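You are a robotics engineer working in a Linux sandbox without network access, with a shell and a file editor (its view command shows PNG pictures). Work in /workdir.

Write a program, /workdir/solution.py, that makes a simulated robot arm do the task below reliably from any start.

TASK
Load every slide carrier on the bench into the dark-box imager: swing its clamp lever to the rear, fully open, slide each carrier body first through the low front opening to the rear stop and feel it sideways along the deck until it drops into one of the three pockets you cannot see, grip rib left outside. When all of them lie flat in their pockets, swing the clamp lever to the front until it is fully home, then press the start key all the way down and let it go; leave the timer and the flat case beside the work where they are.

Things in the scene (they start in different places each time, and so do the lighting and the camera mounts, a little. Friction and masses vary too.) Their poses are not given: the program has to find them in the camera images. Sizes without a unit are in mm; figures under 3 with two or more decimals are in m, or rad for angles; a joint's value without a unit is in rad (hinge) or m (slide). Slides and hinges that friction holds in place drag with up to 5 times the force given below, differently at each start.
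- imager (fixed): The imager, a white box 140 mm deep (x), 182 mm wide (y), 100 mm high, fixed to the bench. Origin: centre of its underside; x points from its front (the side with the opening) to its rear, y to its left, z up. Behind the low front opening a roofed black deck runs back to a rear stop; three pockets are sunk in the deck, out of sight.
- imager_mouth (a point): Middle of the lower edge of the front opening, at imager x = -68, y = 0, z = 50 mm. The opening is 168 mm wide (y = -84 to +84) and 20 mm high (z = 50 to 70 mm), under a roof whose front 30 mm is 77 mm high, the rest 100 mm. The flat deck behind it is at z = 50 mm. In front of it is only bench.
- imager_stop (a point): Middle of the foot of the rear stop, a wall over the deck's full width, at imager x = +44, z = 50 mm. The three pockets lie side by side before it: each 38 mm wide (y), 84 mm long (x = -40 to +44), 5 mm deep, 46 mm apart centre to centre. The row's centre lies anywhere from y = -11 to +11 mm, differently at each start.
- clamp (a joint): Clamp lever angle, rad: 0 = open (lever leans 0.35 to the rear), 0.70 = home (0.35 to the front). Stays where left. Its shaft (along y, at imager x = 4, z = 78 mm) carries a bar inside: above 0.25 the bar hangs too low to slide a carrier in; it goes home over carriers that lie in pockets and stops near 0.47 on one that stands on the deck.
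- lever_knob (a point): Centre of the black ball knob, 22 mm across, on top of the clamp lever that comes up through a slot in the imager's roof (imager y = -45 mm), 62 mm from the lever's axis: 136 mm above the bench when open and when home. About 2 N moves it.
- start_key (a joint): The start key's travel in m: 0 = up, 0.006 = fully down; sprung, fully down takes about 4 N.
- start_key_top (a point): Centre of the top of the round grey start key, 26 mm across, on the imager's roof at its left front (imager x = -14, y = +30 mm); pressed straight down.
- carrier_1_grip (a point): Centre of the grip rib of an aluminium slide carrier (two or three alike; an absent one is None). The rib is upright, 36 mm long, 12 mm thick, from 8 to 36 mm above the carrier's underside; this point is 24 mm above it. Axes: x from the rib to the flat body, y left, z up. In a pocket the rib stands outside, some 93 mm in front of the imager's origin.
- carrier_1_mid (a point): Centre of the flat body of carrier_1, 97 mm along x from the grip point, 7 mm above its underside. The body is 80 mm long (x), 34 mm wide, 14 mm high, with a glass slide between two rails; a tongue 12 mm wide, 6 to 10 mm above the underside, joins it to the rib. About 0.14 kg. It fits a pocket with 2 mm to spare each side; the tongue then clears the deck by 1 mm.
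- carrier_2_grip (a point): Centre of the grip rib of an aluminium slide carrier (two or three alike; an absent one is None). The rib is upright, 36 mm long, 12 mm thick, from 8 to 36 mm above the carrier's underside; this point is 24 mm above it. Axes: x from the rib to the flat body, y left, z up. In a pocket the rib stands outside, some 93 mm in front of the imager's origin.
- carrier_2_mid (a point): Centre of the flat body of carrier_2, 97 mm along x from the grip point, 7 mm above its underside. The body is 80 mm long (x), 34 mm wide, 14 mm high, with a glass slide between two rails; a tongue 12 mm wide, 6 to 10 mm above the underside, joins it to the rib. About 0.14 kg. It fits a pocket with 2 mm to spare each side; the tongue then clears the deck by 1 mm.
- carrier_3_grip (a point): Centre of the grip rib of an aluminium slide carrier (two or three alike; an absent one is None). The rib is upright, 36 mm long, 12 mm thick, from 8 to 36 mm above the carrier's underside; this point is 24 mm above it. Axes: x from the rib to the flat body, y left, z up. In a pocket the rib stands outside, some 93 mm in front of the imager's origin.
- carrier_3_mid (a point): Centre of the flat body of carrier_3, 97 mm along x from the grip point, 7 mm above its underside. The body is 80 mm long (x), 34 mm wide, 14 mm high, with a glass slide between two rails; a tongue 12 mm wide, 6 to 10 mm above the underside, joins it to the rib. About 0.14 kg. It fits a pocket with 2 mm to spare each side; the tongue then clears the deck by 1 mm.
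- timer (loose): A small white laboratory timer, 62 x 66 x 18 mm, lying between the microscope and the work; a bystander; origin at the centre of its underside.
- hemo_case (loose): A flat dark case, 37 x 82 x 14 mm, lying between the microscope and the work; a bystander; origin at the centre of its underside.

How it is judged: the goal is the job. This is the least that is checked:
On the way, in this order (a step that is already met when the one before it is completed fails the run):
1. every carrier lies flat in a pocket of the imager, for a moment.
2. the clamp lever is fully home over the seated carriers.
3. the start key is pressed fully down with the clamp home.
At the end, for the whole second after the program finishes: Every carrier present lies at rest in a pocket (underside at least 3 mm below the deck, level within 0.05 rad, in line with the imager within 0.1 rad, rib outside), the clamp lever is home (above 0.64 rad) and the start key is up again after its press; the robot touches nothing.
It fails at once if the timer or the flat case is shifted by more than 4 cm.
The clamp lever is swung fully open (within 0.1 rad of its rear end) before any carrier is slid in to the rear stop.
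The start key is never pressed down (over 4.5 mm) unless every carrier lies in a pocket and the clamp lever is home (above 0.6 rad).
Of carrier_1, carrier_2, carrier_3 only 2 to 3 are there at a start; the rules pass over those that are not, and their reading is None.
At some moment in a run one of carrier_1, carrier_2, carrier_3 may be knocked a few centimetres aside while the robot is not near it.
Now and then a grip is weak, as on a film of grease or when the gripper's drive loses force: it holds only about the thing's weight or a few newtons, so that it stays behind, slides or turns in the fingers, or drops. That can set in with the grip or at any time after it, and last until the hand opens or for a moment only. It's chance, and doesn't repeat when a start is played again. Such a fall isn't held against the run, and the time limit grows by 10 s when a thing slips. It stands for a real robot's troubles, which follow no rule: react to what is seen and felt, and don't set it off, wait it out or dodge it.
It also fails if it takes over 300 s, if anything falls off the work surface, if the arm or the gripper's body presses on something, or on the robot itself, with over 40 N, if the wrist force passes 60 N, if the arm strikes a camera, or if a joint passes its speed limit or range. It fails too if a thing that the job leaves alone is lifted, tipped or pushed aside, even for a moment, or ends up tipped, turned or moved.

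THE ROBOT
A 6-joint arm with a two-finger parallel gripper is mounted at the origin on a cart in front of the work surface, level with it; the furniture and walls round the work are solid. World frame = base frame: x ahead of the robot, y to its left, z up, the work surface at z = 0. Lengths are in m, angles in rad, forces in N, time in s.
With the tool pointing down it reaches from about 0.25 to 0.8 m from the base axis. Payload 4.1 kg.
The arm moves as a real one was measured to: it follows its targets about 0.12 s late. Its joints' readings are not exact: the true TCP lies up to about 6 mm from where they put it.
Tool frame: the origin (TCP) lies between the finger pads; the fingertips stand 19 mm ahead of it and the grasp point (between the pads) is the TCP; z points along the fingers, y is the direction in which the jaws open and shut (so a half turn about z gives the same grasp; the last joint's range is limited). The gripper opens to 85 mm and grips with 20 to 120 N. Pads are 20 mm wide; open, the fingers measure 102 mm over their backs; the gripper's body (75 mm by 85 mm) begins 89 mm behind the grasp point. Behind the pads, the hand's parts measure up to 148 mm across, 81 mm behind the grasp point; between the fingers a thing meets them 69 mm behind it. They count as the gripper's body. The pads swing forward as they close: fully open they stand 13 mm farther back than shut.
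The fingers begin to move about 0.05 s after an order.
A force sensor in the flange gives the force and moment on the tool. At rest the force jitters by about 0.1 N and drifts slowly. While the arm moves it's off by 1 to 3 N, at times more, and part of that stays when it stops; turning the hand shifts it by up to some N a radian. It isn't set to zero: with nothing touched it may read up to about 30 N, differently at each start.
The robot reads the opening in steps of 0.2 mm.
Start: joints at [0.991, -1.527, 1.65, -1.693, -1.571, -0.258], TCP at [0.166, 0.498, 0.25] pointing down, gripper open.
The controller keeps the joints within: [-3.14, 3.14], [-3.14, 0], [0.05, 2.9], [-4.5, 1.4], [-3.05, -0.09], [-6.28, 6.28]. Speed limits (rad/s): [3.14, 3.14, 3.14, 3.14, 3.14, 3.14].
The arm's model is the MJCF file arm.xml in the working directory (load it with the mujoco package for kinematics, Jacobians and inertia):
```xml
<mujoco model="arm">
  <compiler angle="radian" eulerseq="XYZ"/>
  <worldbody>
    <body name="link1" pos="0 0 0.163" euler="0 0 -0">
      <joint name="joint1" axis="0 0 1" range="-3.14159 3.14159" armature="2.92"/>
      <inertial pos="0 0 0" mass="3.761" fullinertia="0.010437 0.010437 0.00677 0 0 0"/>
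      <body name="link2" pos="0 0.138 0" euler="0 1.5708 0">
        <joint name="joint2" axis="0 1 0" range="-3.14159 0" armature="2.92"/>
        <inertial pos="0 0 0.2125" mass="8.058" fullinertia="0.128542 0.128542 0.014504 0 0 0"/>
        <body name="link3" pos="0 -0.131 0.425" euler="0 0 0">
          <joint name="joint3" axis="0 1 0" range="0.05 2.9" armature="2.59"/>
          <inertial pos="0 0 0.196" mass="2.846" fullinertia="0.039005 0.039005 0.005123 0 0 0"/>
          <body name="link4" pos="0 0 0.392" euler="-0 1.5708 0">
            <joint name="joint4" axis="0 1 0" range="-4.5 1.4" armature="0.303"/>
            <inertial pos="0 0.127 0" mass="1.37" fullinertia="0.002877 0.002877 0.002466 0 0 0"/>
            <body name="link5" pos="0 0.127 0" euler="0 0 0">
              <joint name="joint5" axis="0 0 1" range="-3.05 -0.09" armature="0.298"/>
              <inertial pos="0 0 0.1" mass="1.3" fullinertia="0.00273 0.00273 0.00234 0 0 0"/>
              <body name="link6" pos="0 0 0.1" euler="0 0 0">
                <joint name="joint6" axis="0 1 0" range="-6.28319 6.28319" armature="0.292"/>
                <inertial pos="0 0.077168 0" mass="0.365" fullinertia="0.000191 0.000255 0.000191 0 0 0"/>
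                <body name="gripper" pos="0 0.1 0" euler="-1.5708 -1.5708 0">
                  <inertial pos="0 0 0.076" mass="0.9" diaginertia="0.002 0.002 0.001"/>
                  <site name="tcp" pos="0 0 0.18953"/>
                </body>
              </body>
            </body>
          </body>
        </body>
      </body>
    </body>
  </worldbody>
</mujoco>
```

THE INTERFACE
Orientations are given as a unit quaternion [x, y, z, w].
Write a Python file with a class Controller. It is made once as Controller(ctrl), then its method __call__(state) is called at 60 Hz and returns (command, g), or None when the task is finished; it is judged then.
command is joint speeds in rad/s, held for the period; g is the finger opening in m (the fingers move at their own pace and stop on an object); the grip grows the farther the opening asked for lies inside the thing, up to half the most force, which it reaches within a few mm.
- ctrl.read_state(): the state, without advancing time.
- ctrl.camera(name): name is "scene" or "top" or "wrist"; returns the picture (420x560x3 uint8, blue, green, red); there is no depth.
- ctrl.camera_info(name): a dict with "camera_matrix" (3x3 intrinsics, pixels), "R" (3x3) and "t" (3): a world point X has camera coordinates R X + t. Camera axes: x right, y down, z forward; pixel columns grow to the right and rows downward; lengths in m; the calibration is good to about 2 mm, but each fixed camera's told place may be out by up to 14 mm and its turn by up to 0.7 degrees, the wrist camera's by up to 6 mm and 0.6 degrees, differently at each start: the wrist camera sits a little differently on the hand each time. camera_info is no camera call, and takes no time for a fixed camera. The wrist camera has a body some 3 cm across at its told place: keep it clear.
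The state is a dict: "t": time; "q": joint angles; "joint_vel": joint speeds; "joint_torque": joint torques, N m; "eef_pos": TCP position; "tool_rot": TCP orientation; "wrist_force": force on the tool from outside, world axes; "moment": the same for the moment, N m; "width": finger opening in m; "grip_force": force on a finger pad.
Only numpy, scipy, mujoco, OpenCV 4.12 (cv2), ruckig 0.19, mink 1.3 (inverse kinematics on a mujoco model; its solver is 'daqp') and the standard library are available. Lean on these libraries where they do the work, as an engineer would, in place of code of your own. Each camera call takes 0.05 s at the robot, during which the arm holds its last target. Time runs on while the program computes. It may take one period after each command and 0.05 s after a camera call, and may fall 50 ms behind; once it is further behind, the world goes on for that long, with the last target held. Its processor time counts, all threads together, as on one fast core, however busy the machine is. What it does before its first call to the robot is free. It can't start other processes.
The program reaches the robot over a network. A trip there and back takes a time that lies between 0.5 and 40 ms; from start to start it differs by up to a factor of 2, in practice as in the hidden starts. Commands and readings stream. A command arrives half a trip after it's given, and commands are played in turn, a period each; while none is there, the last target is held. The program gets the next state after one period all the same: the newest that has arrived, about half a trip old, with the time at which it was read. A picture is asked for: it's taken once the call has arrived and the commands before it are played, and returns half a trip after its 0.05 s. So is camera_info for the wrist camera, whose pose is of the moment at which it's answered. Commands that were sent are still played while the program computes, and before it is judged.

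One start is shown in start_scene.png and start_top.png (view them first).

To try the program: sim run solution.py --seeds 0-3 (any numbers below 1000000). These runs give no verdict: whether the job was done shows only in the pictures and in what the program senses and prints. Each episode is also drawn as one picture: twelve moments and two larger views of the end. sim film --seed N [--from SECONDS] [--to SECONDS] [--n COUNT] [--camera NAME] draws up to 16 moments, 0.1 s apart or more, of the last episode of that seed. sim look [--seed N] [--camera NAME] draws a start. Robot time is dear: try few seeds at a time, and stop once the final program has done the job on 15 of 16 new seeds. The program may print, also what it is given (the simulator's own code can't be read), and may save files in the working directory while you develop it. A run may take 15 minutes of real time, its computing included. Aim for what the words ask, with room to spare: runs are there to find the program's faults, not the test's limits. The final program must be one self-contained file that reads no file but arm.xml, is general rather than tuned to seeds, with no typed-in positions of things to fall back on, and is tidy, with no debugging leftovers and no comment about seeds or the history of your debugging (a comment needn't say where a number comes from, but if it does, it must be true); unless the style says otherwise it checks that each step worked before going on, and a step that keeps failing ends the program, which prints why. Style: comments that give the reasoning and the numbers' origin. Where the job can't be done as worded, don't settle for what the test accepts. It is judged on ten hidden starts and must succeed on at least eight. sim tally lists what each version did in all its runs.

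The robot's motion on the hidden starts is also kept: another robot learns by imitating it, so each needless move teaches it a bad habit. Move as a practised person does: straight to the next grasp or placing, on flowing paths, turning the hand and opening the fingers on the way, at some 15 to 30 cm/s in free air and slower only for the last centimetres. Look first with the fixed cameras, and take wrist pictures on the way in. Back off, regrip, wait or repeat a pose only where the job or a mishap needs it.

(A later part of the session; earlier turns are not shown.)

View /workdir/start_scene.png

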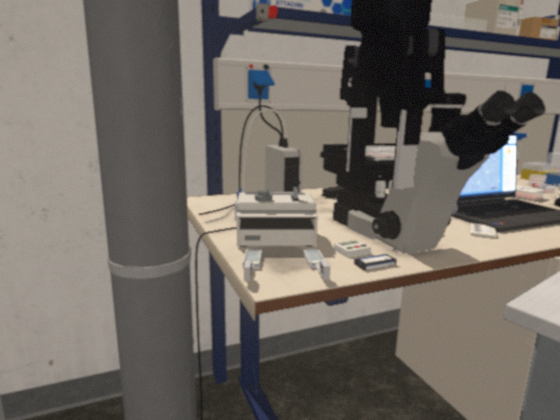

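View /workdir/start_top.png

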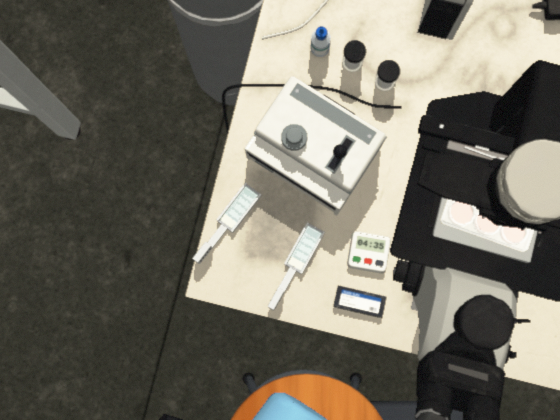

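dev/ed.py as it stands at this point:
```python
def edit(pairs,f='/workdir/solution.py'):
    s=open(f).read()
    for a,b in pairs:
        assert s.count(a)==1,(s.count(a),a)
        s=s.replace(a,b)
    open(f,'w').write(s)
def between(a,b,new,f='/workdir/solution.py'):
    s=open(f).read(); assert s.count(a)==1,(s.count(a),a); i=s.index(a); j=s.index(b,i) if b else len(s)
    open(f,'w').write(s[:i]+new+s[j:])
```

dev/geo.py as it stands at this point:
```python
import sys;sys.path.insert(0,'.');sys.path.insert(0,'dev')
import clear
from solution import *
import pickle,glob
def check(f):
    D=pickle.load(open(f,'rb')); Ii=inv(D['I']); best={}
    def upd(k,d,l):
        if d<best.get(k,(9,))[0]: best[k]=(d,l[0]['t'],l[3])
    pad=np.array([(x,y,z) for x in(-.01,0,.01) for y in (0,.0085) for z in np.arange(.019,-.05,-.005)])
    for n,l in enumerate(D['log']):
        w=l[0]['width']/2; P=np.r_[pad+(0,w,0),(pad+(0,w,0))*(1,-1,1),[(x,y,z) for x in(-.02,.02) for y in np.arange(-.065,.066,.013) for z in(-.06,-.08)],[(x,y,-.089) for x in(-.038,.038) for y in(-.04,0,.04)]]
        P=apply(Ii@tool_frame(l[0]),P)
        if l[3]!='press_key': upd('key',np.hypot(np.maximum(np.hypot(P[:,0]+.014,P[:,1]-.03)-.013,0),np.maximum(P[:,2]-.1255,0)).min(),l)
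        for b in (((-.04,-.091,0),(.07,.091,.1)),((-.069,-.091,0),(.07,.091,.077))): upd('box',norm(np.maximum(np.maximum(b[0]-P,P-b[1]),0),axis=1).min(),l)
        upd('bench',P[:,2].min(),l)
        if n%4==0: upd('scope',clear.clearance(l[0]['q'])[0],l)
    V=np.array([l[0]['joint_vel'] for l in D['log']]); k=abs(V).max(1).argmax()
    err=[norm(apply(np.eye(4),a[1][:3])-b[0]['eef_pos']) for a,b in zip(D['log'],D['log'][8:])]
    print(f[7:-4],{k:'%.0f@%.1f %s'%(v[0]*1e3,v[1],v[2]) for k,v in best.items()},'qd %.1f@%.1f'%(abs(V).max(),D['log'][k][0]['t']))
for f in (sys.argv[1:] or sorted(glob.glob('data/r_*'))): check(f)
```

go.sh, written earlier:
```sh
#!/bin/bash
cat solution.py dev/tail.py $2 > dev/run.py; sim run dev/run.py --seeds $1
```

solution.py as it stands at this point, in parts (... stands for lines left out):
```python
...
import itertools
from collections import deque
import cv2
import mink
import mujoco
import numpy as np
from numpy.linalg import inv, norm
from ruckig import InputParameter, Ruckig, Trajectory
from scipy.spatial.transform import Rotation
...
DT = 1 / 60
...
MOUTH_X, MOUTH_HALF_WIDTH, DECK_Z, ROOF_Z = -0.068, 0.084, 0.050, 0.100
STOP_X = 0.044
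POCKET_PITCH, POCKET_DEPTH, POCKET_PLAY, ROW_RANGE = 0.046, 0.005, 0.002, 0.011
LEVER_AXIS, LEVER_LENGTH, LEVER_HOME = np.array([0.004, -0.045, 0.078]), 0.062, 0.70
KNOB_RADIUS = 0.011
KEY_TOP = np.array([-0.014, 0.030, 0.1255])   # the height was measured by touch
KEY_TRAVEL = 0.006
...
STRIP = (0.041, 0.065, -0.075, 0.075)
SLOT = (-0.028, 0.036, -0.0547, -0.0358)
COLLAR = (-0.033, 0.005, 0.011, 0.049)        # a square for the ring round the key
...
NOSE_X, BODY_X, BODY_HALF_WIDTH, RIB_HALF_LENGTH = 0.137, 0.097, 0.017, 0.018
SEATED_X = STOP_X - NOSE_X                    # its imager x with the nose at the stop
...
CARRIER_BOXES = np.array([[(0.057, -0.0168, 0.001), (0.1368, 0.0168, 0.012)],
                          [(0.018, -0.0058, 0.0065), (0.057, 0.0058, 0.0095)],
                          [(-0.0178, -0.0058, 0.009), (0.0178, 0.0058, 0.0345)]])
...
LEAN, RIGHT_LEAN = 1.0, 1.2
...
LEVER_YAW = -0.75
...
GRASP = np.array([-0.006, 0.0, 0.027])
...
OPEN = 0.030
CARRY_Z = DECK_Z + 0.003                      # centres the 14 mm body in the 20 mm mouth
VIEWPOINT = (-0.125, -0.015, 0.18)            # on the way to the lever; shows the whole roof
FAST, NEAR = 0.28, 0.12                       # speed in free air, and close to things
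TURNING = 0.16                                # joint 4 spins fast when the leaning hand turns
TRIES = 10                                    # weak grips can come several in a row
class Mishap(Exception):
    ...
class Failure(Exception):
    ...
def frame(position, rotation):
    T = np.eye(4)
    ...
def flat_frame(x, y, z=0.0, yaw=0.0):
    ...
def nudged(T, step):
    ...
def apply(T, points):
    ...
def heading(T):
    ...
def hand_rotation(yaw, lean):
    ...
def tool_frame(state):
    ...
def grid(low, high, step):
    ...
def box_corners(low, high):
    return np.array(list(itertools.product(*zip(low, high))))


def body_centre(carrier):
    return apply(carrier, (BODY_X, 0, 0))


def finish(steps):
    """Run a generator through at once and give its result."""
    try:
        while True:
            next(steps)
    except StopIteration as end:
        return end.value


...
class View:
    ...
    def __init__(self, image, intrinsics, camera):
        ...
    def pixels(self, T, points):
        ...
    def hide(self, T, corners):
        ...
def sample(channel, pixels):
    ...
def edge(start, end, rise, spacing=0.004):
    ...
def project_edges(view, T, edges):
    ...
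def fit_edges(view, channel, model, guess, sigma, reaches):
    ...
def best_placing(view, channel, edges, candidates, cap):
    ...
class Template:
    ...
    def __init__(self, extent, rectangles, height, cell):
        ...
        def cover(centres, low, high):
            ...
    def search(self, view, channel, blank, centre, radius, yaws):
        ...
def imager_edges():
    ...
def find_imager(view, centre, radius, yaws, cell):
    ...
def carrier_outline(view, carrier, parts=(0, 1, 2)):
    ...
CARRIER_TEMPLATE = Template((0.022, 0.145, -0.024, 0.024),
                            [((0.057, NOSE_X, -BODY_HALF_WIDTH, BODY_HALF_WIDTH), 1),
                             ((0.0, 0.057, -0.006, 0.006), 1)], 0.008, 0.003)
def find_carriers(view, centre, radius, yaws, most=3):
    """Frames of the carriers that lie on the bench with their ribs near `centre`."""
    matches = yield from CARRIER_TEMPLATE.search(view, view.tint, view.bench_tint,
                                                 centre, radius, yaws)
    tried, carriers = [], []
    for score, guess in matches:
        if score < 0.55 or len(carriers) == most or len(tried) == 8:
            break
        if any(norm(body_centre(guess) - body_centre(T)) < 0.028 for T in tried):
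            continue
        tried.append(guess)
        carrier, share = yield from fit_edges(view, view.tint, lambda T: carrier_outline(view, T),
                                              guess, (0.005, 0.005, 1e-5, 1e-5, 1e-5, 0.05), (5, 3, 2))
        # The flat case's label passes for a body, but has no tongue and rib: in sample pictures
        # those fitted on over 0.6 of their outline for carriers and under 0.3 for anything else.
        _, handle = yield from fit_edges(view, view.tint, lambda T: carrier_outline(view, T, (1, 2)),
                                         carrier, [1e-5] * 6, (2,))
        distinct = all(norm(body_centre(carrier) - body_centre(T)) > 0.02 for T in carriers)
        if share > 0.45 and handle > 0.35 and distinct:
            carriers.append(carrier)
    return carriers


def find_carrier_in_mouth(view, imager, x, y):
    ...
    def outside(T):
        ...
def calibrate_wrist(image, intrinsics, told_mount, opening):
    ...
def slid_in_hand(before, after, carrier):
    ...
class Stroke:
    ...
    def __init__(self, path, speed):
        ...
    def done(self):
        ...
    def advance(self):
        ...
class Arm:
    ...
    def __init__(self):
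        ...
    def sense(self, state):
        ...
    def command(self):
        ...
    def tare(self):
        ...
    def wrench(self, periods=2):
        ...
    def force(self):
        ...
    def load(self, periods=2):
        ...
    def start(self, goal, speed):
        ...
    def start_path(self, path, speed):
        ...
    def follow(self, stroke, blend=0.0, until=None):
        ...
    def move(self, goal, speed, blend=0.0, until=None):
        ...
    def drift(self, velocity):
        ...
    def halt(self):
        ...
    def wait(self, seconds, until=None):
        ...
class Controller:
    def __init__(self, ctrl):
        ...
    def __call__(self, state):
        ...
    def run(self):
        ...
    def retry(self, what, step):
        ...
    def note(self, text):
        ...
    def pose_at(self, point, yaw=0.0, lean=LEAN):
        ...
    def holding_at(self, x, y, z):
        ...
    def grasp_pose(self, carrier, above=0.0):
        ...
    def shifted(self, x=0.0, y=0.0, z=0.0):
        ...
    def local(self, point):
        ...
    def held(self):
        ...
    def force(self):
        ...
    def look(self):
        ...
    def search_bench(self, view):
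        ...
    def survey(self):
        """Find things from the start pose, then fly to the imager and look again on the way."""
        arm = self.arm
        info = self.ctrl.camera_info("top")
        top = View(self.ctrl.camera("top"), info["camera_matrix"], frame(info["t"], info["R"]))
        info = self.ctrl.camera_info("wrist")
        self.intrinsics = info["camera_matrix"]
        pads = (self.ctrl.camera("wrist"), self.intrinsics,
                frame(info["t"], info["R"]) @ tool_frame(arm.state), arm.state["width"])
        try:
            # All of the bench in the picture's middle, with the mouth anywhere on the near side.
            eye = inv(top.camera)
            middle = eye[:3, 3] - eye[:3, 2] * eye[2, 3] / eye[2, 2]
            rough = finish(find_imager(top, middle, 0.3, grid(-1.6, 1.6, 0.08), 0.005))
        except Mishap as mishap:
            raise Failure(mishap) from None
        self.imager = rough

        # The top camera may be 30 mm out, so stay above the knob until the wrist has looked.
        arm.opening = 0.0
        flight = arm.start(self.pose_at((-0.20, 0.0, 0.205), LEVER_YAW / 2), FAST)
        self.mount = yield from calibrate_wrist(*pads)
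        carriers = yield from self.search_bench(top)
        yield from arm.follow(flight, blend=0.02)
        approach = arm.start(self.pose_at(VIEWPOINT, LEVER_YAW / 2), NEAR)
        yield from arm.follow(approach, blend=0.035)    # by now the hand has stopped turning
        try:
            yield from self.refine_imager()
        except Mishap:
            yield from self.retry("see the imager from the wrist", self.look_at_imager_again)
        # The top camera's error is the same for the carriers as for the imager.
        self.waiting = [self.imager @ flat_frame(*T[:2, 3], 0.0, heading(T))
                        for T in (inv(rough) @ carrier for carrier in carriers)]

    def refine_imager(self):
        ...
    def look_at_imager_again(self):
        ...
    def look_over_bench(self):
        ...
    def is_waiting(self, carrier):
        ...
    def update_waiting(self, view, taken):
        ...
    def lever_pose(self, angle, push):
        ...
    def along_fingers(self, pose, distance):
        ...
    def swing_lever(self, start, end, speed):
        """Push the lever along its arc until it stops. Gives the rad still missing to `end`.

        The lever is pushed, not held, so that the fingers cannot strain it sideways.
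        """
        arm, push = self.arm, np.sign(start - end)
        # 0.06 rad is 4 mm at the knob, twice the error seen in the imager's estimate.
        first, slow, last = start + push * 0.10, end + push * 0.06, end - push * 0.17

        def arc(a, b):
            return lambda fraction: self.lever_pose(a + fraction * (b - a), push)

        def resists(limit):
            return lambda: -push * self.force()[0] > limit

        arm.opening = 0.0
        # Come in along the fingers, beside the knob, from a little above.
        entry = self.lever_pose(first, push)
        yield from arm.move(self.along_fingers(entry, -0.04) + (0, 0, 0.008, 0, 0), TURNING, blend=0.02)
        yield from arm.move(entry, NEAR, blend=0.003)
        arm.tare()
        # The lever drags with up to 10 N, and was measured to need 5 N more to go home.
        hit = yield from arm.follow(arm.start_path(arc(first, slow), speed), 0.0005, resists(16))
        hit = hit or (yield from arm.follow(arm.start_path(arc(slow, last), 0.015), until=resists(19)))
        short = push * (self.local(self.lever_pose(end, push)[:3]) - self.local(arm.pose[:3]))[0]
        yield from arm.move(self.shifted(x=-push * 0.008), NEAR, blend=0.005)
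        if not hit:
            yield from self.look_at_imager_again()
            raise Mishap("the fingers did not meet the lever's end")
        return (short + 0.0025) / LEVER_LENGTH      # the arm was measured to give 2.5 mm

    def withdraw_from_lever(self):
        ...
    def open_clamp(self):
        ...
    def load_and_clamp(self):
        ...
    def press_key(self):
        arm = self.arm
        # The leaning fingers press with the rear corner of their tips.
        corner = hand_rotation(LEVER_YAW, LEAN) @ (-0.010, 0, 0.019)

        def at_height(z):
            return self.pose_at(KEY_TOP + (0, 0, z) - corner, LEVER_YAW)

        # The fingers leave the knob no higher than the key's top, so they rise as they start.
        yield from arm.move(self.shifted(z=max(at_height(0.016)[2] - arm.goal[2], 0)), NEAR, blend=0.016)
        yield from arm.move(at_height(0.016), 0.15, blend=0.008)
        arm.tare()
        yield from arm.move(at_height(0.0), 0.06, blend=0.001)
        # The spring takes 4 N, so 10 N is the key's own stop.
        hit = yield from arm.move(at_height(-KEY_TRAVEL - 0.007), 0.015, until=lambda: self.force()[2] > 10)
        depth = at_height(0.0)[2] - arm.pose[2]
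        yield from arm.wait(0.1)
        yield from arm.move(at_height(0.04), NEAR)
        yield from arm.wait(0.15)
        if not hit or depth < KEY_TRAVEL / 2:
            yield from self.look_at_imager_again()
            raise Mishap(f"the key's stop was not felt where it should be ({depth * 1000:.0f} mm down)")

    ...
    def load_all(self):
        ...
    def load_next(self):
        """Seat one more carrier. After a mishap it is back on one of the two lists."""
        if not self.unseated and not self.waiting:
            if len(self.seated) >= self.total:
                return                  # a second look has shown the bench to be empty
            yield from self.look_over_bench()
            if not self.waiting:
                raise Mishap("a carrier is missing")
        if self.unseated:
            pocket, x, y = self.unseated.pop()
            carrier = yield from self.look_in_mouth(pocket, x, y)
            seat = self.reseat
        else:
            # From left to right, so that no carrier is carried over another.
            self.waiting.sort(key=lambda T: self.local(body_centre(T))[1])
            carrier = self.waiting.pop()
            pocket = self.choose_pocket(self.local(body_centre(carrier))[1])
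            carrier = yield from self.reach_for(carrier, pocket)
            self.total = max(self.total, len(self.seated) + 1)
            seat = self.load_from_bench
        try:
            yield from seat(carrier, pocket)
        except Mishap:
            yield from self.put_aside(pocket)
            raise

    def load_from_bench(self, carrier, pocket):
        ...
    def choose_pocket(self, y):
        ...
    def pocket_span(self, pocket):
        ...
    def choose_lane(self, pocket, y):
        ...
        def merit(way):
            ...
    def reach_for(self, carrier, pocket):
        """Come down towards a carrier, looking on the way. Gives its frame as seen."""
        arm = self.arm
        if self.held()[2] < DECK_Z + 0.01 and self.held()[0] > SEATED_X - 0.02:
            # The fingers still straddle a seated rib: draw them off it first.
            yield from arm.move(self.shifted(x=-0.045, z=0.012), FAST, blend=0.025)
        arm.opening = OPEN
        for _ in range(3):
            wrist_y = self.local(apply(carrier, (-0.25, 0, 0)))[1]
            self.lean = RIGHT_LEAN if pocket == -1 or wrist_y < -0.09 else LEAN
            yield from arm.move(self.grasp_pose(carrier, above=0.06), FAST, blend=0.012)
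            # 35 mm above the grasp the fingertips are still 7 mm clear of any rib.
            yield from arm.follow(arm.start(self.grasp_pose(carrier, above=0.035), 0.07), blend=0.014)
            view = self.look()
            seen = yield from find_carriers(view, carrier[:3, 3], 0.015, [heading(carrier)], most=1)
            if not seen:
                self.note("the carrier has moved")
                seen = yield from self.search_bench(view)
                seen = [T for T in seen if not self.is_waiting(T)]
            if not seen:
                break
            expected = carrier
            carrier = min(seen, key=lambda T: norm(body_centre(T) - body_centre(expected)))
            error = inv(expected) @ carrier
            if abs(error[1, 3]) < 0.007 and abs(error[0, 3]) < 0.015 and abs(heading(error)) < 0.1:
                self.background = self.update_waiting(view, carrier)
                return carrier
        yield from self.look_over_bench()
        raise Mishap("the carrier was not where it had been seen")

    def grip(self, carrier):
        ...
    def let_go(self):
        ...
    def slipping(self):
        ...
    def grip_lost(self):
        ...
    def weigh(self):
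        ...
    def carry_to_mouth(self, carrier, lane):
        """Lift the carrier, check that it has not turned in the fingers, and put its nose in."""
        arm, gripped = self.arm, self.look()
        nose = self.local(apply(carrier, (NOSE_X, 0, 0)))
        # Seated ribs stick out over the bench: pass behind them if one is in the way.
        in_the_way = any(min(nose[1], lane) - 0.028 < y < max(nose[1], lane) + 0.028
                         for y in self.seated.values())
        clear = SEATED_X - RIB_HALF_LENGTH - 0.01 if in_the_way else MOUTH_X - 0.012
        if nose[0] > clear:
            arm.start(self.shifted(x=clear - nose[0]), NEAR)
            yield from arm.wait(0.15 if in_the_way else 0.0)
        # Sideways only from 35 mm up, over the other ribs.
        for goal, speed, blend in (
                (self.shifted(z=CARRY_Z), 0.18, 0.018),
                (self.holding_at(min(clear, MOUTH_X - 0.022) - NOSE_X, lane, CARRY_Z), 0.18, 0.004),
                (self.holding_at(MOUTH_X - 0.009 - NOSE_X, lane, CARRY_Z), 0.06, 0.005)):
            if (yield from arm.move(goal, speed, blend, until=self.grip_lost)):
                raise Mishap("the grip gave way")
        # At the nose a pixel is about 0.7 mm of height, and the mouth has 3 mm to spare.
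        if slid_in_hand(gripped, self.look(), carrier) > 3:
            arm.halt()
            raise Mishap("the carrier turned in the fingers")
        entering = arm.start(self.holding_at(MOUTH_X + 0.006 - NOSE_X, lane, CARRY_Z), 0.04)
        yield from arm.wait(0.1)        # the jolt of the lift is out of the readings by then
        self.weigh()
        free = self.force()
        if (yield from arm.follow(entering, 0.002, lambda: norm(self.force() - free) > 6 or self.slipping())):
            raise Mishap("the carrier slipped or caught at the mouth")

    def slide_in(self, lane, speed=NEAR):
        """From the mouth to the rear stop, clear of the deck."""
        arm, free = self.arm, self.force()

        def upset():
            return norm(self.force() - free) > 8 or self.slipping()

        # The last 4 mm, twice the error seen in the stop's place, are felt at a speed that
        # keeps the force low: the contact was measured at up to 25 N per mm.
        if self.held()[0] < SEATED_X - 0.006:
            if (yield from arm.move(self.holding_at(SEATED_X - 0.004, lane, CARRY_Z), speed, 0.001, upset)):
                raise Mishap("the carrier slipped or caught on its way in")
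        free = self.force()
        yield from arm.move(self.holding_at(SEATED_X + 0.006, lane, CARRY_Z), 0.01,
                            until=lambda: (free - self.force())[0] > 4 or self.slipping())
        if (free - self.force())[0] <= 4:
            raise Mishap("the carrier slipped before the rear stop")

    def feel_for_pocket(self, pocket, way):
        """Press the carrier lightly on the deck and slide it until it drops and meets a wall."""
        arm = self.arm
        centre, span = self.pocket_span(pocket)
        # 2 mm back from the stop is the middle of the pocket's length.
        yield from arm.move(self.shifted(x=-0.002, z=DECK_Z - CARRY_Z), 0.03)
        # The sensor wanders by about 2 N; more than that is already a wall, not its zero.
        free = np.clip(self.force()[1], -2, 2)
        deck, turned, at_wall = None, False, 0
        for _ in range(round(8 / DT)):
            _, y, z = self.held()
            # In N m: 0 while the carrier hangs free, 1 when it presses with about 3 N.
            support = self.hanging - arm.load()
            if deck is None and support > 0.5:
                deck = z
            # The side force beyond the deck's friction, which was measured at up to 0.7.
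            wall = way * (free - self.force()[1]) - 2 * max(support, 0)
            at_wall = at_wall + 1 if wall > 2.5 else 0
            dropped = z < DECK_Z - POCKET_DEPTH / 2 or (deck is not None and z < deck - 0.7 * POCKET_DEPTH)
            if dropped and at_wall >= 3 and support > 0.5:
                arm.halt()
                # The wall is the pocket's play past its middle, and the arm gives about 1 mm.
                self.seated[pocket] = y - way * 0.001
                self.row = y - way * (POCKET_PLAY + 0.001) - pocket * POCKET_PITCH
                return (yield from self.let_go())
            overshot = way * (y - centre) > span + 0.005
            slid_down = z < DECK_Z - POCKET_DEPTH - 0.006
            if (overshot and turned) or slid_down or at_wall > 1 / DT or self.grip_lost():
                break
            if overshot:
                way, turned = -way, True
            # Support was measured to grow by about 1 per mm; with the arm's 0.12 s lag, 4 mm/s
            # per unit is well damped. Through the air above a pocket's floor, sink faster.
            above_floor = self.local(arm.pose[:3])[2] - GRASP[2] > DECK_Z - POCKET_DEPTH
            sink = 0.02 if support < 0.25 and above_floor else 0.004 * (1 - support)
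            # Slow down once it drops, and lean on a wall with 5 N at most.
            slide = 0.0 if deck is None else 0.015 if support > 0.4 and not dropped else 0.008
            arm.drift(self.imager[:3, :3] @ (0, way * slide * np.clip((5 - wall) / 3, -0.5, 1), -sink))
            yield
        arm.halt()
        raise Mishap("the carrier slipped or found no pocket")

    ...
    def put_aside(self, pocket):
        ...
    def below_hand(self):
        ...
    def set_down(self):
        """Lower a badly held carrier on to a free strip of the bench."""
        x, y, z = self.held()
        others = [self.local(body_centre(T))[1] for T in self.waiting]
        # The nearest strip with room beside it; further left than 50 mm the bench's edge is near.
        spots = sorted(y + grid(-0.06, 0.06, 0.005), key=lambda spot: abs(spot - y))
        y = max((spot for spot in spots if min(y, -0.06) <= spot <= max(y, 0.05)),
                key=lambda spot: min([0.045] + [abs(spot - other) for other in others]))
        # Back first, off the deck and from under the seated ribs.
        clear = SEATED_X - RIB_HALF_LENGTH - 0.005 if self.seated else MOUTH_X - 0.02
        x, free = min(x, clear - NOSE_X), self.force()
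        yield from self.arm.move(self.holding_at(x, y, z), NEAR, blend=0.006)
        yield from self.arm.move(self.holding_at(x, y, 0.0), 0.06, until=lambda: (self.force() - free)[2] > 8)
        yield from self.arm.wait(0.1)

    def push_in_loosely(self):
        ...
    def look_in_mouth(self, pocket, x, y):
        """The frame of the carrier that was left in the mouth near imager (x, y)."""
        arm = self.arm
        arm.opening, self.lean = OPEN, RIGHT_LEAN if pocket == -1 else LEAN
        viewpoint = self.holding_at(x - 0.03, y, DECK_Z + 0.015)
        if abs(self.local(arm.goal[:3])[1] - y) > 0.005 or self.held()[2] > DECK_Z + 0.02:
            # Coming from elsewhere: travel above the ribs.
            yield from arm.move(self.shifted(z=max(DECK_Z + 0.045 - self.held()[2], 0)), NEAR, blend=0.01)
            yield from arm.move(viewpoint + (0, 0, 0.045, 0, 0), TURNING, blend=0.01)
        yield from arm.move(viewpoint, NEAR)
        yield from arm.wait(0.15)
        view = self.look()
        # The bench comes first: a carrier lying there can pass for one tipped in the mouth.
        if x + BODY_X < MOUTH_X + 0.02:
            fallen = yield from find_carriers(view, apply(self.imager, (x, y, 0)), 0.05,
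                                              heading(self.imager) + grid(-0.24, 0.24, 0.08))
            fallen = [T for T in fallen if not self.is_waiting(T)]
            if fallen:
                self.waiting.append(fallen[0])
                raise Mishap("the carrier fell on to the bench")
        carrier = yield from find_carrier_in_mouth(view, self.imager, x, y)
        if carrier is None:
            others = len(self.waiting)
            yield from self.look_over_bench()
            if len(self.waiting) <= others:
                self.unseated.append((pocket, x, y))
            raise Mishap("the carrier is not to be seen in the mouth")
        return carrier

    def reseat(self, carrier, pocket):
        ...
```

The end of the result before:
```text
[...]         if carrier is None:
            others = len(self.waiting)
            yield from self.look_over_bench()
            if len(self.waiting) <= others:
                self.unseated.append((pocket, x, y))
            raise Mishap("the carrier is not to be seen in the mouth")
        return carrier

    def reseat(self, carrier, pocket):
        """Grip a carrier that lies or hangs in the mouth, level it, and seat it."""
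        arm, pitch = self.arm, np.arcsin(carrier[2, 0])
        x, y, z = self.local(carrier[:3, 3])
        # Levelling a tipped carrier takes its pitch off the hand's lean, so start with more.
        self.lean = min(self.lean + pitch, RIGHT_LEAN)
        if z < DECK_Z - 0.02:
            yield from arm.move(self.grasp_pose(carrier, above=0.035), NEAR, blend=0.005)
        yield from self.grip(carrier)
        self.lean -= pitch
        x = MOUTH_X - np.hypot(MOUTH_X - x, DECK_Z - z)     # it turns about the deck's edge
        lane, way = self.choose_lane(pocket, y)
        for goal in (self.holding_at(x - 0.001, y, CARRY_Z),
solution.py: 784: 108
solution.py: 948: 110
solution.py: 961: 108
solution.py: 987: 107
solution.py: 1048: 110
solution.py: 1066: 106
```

```bash
cd /workdir; python - <<'E'
import sys;sys.path.insert(0,'dev')
from ed import *
between("""            view = self.look()
            seen = yield from find_carriers(view, carrier[:3, 3]""","""        yield from self.look_over_bench()
        raise Mishap("the carrier was not""",'''            view, expected = self.look(), carrier
            seen = yield from find_carriers(view, expected[:3, 3], 0.021, [heading(expected)], most=1)
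            if not seen or not same_place(seen[0], expected):
                self.note("the carrier has moved")
                seen = yield from self.search_bench(view)
                seen = [T for T in seen if not self.is_waiting(T)]
            if not seen:
                break
            carrier = min(seen, key=lambda T: norm(body_centre(T) - body_centre(expected)))
            if same_place(carrier, expected):
                self.background = self.update_waiting(view, carrier)
                return carrier
''')
edit([
("def finish(steps):",'''def same_place(carrier, expected):
    """Near enough for open fingers, 9 mm clear on each side, to correct on their way down."""
    error = inv(expected) @ carrier
    return abs(error[0, 3]) < 0.012 and abs(error[1, 3]) < 0.007 and abs(heading(error)) < 0.1


def finish(steps):'''),
("if score < 0.55 or","if score < 0.6 or"),
("            # All of the bench in the picture's middle, with the mouth anywhere on the near side.\n",
 "            # Search 0.3 m round the picture's middle, with the mouth anywhere on the near side.\n"),
("""        if (yield from arm.follow(entering, 0.002, lambda: norm(self.force() - free) > 6 or self.slipping())):
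""","""        if (yield from arm.follow(entering, 0.002,
                                  until=lambda: norm(self.force() - free) > 6 or self.slipping())):
"""),
("""            if (yield from arm.move(self.holding_at(SEATED_X - 0.004, lane, CARRY_Z), speed, 0.001, upset)):
""","""            near_stop = self.holding_at(SEATED_X - 0.004, lane, CARRY_Z)
            if (yield from arm.move(near_stop, speed, blend=0.001, until=upset)):
"""),
("""            dropped = z < DECK_Z - POCKET_DEPTH / 2 or (deck is not None and z < deck - 0.7 * POCKET_DEPTH)
""","""            # Judged by the deck's known height, or after a new grip by the height first felt.
            dropped = z < max(DECK_Z - 0.5 * POCKET_DEPTH, (deck or 0) - 0.7 * POCKET_DEPTH)
"""),
("""        yield from self.arm.move(self.holding_at(x, y, 0.0), 0.06, until=lambda: (self.force() - free)[2] > 8)
""","""        yield from self.arm.move(self.holding_at(x, y, 0.0), 0.06,
                                 until=lambda: (self.force() - free)[2] > 8)
"""),
("""        hit = yield from arm.move(at_height(-KEY_TRAVEL - 0.007), 0.015, until=lambda: self.force()[2] > 10)
""","""        hit = yield from arm.move(at_height(-KEY_TRAVEL - 0.007), 0.015,
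                                  until=lambda: self.force()[2] > 10)
"""),
("""            # The side force beyond the deck's friction, which was measured at up to 0.7.
""","""            # The side force beyond the deck's friction, seen at about 2 N per unit of support.
"""),
("""            slide = 0.0 if deck is None else 0.015 if support > 0.4 and not dropped else 0.008
            arm.drift(self.imager[:3, :3] @ (0, way * slide * np.clip((5 - wall) / 3, -0.5, 1), -sink))
""","""            slide = 0.015 if support > 0.4 and not dropped else 0.008
            slide *= np.clip((5 - wall) / 3, -0.5, 1) if deck is not None else 0
            arm.drift(self.imager[:3, :3] @ (0, way * slide, -sink))
"""),
("""# 0.06 rad is 4 mm at the knob, twice the error seen in the imager's estimate.""","""# Slow for the last 0.06 rad: 4 mm at the knob, over twice the error seen in its place."""),
("""        # The last 4 mm, twice the error seen in the stop's place, are felt at a speed that
        # keeps the force low: the contact was measured at up to 25 N per mm.""","""        # The stop was met within 2.5 mm of where it was expected. The last 4 mm are felt at
        # a speed that keeps the force low: the contact gives little, some 12 to 25 N per mm."""),
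])
E
awk 'length>105{print FNR": "$0}' solution.py; sed -n '/The clamp lever and the key/,/def choose_pocket/p' solution.py; rm data/r_*; dev/go.sh 20-25 | grep -vE 'dbg|drawn'; python dev/geo.py
```

```text
1076:             yield from arm.move(self.shifted(z=max(DECK_Z + 0.045 - self.held()[2], 0)), NEAR, blend=0.01)
    # ---- The clamp lever and the key ----

    def lever_pose(self, angle, push):
        """The shut fingers against the knob, to push it to the rear (push = 1) or front (-1)."""
        rotation = hand_rotation(LEVER_YAW, LEAN)
        rearward, along = -rotation[:, 1], rotation[:, 2]
        tilt = LEVER_HOME / 2 - angle
        knob = LEVER_AXIS + LEVER_LENGTH * np.array([np.sin(tilt), 0, np.cos(tilt)])
        # A finger is 8 mm thick and touches 8 mm from its tip, which clears the lever's stem.
        point = knob - push * (KNOB_RADIUS + 0.008) * rearward - 0.011 * along
        # The ball turns with the lever; rising with its surface spares the drag of sliding.
        point[2] += push * KNOB_RADIUS * rearward[0] * tilt
        return self.pose_at(point, LEVER_YAW)

    def along_fingers(self, pose, distance):
        return pose + np.r_[distance * hand_rotation(*pose[3:])[:, 2], 0, 0]

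    def swing_lever(self, start, end, speed):
        """Push the lever along its arc until it stops. Gives the rad still missing to `end`.

        The lever is pushed, not held, so that the fingers cannot strain it sideways.
        """
        arm, push = self.arm, np.sign(start - end)
        # Slow for the last 0.06 rad: 4 mm at the knob, over twice the error seen in its place.
        first, slow, last = start + push * 0.10, end + push * 0.06, end - push * 0.17

        def arc(a, b):
            return lambda fraction: self.lever_pose(a + fraction * (b - a), push)

        def resists(limit):
            return lambda: -push * self.force()[0] > limit

        arm.opening = 0.0
        # Come in along the fingers, beside the knob, from a little above.
        entry = self.lever_pose(first, push)
        yield from arm.move(self.along_fingers(entry, -0.04) + (0, 0, 0.008, 0, 0), TURNING, blend=0.02)
        yield from arm.move(entry, NEAR, blend=0.003)
        arm.tare()
        # The lever drags with up to 10 N, and was measured to need 5 N more to go home.
        hit = yield from arm.follow(arm.start_path(arc(first, slow), speed), 0.0005, resists(16))
        hit = hit or (yield from arm.follow(arm.start_path(arc(slow, last), 0.015), until=resists(19)))
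        short = push * (self.local(self.lever_pose(end, push)[:3]) - self.local(arm.pose[:3]))[0]
        yield from arm.move(self.shifted(x=-push * 0.008), NEAR, blend=0.005)
        if not hit:
            yield from self.look_at_imager_again()
            raise Mishap("the fingers did not meet the lever's end")
        return (short + 0.0025) / LEVER_LENGTH      # the arm was measured to give 2.5 mm

    def withdraw_from_lever(self):
        goal = self.along_fingers(self.arm.goal, -0.04) + (0, 0, 0.008, 0, 0)
        yield from self.arm.move(goal, FAST, blend=0.025)

    def open_clamp(self):
        short = yield from self.swing_lever(LEVER_HOME, 0.0, 0.05)
        yield from self.withdraw_from_lever()
        if short > 0.08:
            raise Mishap(f"the lever stuck {short:.2f} rad before its rear end")

    def load_and_clamp(self):
        yield from self.load_all()
        # Up off the last rib, to where the fingertips pass 20 mm over the start key. The turn
        # towards the lever begins here, as it takes the forearm away from the eyepieces.
        x, y, z = self.local(self.arm.goal[:3])
        raised = self.pose_at((x - 0.008, y, max(z, KEY_TOP[2] + 0.04)), LEVER_YAW / 3, self.lean)
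        yield from self.arm.move(raised, TURNING, blend=0.03)
        # Slower than opening: on a carrier that stands on the deck it stops early and hard.
        short = yield from self.swing_lever(0.0, LEVER_HOME, 0.035)
        if short > 0.06:
            yield from self.withdraw_from_lever()
            yield from self.retry("open the clamp", self.open_clamp)
            # Which one is to blame cannot be told from outside, so all are seated again.
            self.unseated = [(pocket, SEATED_X - 0.002, y) for pocket, y in sorted(self.seated.items())]
            self.seated = {}
            raise Mishap(f"the lever stopped {short:.2f} rad before home")

    def press_key(self):
        arm = self.arm
        # The leaning fingers press with the rear corner of their tips.
        corner = hand_rotation(LEVER_YAW, LEAN) @ (-0.010, 0, 0.019)

        def at_height(z):
            return self.pose_at(KEY_TOP + (0, 0, z) - corner, LEVER_YAW)

        # The fingers leave the knob no higher than the key's top, so they rise as they start.
        yield from arm.move(self.shifted(z=max(at_height(0.016)[2] - arm.goal[2], 0)), NEAR, blend=0.016)
        yield from arm.move(at_height(0.016), 0.15, blend=0.008)
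        arm.tare()
        yield from arm.move(at_height(0.0), 0.06, blend=0.001)
        # The spring takes 4 N, so 10 N is the key's own stop.
        hit = yield from arm.move(at_height(-KEY_TRAVEL - 0.007), 0.015,
                                  until=lambda: self.force()[2] > 10)
        depth = at_height(0.0)[2] - arm.pose[2]
        yield from arm.wait(0.1)
        yield from arm.move(at_height(0.04), NEAR)
        yield from arm.wait(0.15)
        if not hit or depth < KEY_TRAVEL / 2:
            yield from self.look_at_imager_again()
            raise Mishap(f"the key's stop was not felt where it should be ({depth * 1000:.0f} mm down)")

    # ---- The carriers ----

    def load_all(self):
        while len(self.seated) < 3 and (self.waiting or self.unseated or len(self.seated) < self.total):
            yield from self.retry("load a carrier", self.load_next)

    def load_next(self):
        """Seat one more carrier. After a mishap it is back on one of the two lists."""
        if not self.unseated and not self.waiting:
            if len(self.seated) >= self.total:
                return                  # a second look has shown the bench to be empty
            yield from self.look_over_bench()
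            if not self.waiting:
                raise Mishap("a carrier is missing")
        if self.unseated:
            pocket, x, y = self.unseated.pop()
            carrier = yield from self.look_in_mouth(pocket, x, y)
            seat = self.reseat
        else:
            # From left to right, so that no carrier is carried over another.
            self.waiting.sort(key=lambda T: self.local(body_centre(T))[1])
            carrier = self.waiting.pop()
            pocket = self.choose_pocket(self.local(body_centre(carrier))[1])
            carrier = yield from self.reach_for(carrier, pocket)
            self.total = max(self.total, len(self.seated) + 1)
            seat = self.load_from_bench
        try:
            yield from seat(carrier, pocket)
        except Mishap:
            yield from self.put_aside(pocket)
            raise

    def load_from_bench(self, carrier, pocket):
        lane, way = self.choose_lane(pocket, self.local(carrier[:3, 3])[1])
        yield from self.grip(carrier)
        yield from self.carry_to_mouth(carrier, lane)
        yield from self.slide_in(lane)
        yield from self.feel_for_pocket(pocket, way)

    def choose_pocket(self, y):
seed 20: ran (35.34 s)
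  peaks (forces smoothed over 0.04 s; joint_speed as a share of its limit): {'wrist_N': 29.77, 'joint_speed': 0.68}
  printed:
    Done: 3 carriers seated, clamp home, start key pressed.
    /workdir/data/r_3050285.pkl z -1.6 [(-230, 56), (-226, -81), (-246, -25)] | lever short -0.015 | pick(-228,53,-0.06) | hang 0.48 stop +0.6 | p1 w-1 row -9.6 z 44.9 (2.4s) | pick(-243,-27,0.06) | hang 0.46 stop +1.2 | p0 w1 row -9.5 z 45.0 (1.3s) | pick(-221,-82,-0.03) | hang 0.42 stop +2.5 | p-1 w-1 row -9.4 z 45.2 (1.3s) | lever short 0.001
seed 21: ran (34.26 s)
  peaks (forces smoothed over 0.04 s; joint_speed as a share of its limit): {'wrist_N': 27.65, 'joint_speed': 0.7}
  printed:
    Done: 3 carriers seated, clamp home, start key pressed.
    /workdir/data/r_3123865.pkl z -1.5 [(-219, -22), (-220, 53), (-250, -86)] | lever short -0.010 | pick(-218,53,-0.03) | hang 0.41 stop +0.2 | p1 w-1 row 11.8 z 45.2 (1.4s) | pick(-216,-21,0.03) | hang 0.42 stop +0.8 | p0 w1 row 12.0 z 44.9 (1.3s) | pick(-246,-86,0.03) | hang 0.55 stop +1.8 | p-1 w1 row 12.5 z 45.1 (1.3s) | lever short -0.002
seed 22: ran (28.45 s)
  peaks (forces smoothed over 0.04 s; joint_speed as a share of its limit): {'wrist_N': 28.79, 'joint_speed': 0.68}
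  printed:
    Done: 2 carriers seated, clamp home, start key pressed.
    /workdir/data/r_3208692.pkl z -1.4 [(-237, -24), (-240, -76)] | lever short -0.013 | pick(-236,-25,0.08) | hang 0.52 stop +1.4 | p0 w1 row 11.7 z 45.1 (2.5s) | pick(-237,-76,-0.07) | hang 0.37 stop +2.6 | p-1 w1 row 12.4 z 45.2 (1.3s) | lever short 0.003
seed 23: ran (32.62 s)
  peaks (forces smoothed over 0.04 s; joint_speed as a share of its limit): {'wrist_N': 27.62, 'joint_speed': 0.7}
  printed:
    8.5 s: load a carrier: the grip gave way
    10.8 s: load a carrier: the grip gave way
    Done: 2 carriers seated, clamp home, start key pressed.
    /workdir/data/r_2878000.pkl z -1.6 [(-254, -15), (-228, 43)] | lever short -0.029 | pick(-227,42,0.05) | pick(-228,42,0.04) | pick(-229,43,0.03) | hang 0.44 stop +0.5 | p1 w1 row 8.1 z 44.9 (2.3s) | pick(-252,-17,-0.00) | hang 0.57 stop +2.4 | p-1 w-1 row 8.6 z 45.0 (1.3s) | lever short 0.009
seed 24: ran (32.5 s)
  peaks (forces smoothed over 0.04 s; joint_speed as a share of its limit): {'wrist_N': 29.06, 'joint_speed': 0.7}
  printed:
    18.2 s: load a carrier: the carrier slipped or caught on its way in
    Done: 2 carriers seated, clamp home, start key pressed.
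    /workdir/data/r_3517295.pkl z -1.9 [(-218, -18), (-227, 51)] | lever short 0.005 | pick(-228,50,0.02) | hang 0.50 stop -0.6 | p1 w-1 row 2.6 z 45.1 (1.6s) | pick(-219,-19,-0.01) | pick(-256,-38,-0.00) | hang 0.44 stop +0.3 | p-1 w-1 row 3.1 z 45.2 (1.3s) | lever short -0.018
seed 25: ran (34.06 s)
  peaks (forces smoothed over 0.04 s; joint_speed as a share of its limit): {'wrist_N': 28.26, 'joint_speed': 0.7}
  printed:
    Done: 3 carriers seated, clamp home, start key pressed.
    /workdir/data/r_2943733.pkl z -0.8 [(-231, -77), (-250, 38), (-241, -11)] | lever short -0.006 | pick(-252,37,0.08) | hang 0.47 stop -0.2 | p1 w1 row -5.9 z 44.9 (1.4s) | pick(-243,-12,-0.01) | hang 0.31 stop -0.4 | p0 w1 row -5.4 z 44.9 (1.4s) | pick(-232,-78,0.01) | hang 0.52 stop +0.9 | p-1 w1 row -5.4 z 45.4 (1.2s) | lever short -0.013
6 run
2878000 {'key': '28@26.7 swing_lever', 'box': '8@23.3 feel_for_pocket', 'bench': '8@10.0 grip', 'scope': '36@24.5 let_go'} qd 2.2@1.6
2943733 {'key': '28@27.9 swing_lever', 'box': '9@11.0 feel_for_pocket', 'bench': '8@7.8 grip', 'scope': '15@24.6 feel_for_pocket'} qd 2.2@1.6
3050285 {'key': '28@29.3 swing_lever', 'box': '7@18.9 feel_for_pocket', 'bench': '8@7.7 grip', 'scope': '19@27.1 let_go'} qd 2.1@1.6
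3123865 {'key': '28@28.2 swing_lever', 'box': '8@17.7 feel_for_pocket', 'bench': '8@14.3 grip', 'scope': '35@24.8 feel_for_pocket'} qd 2.2@1.6
3208692 {'key': '28@22.4 swing_lever', 'box': '7@10.9 feel_for_pocket', 'bench': '8@7.6 grip', 'scope': '22@19.1 feel_for_pocket'} qd 2.1@1.6
3517295 {'key': '28@26.4 swing_lever', 'box': '9@10.8 feel_for_pocket', 'bench': '8@7.8 grip', 'scope': '24@24.2 let_go'} qd 2.2@1.6
```

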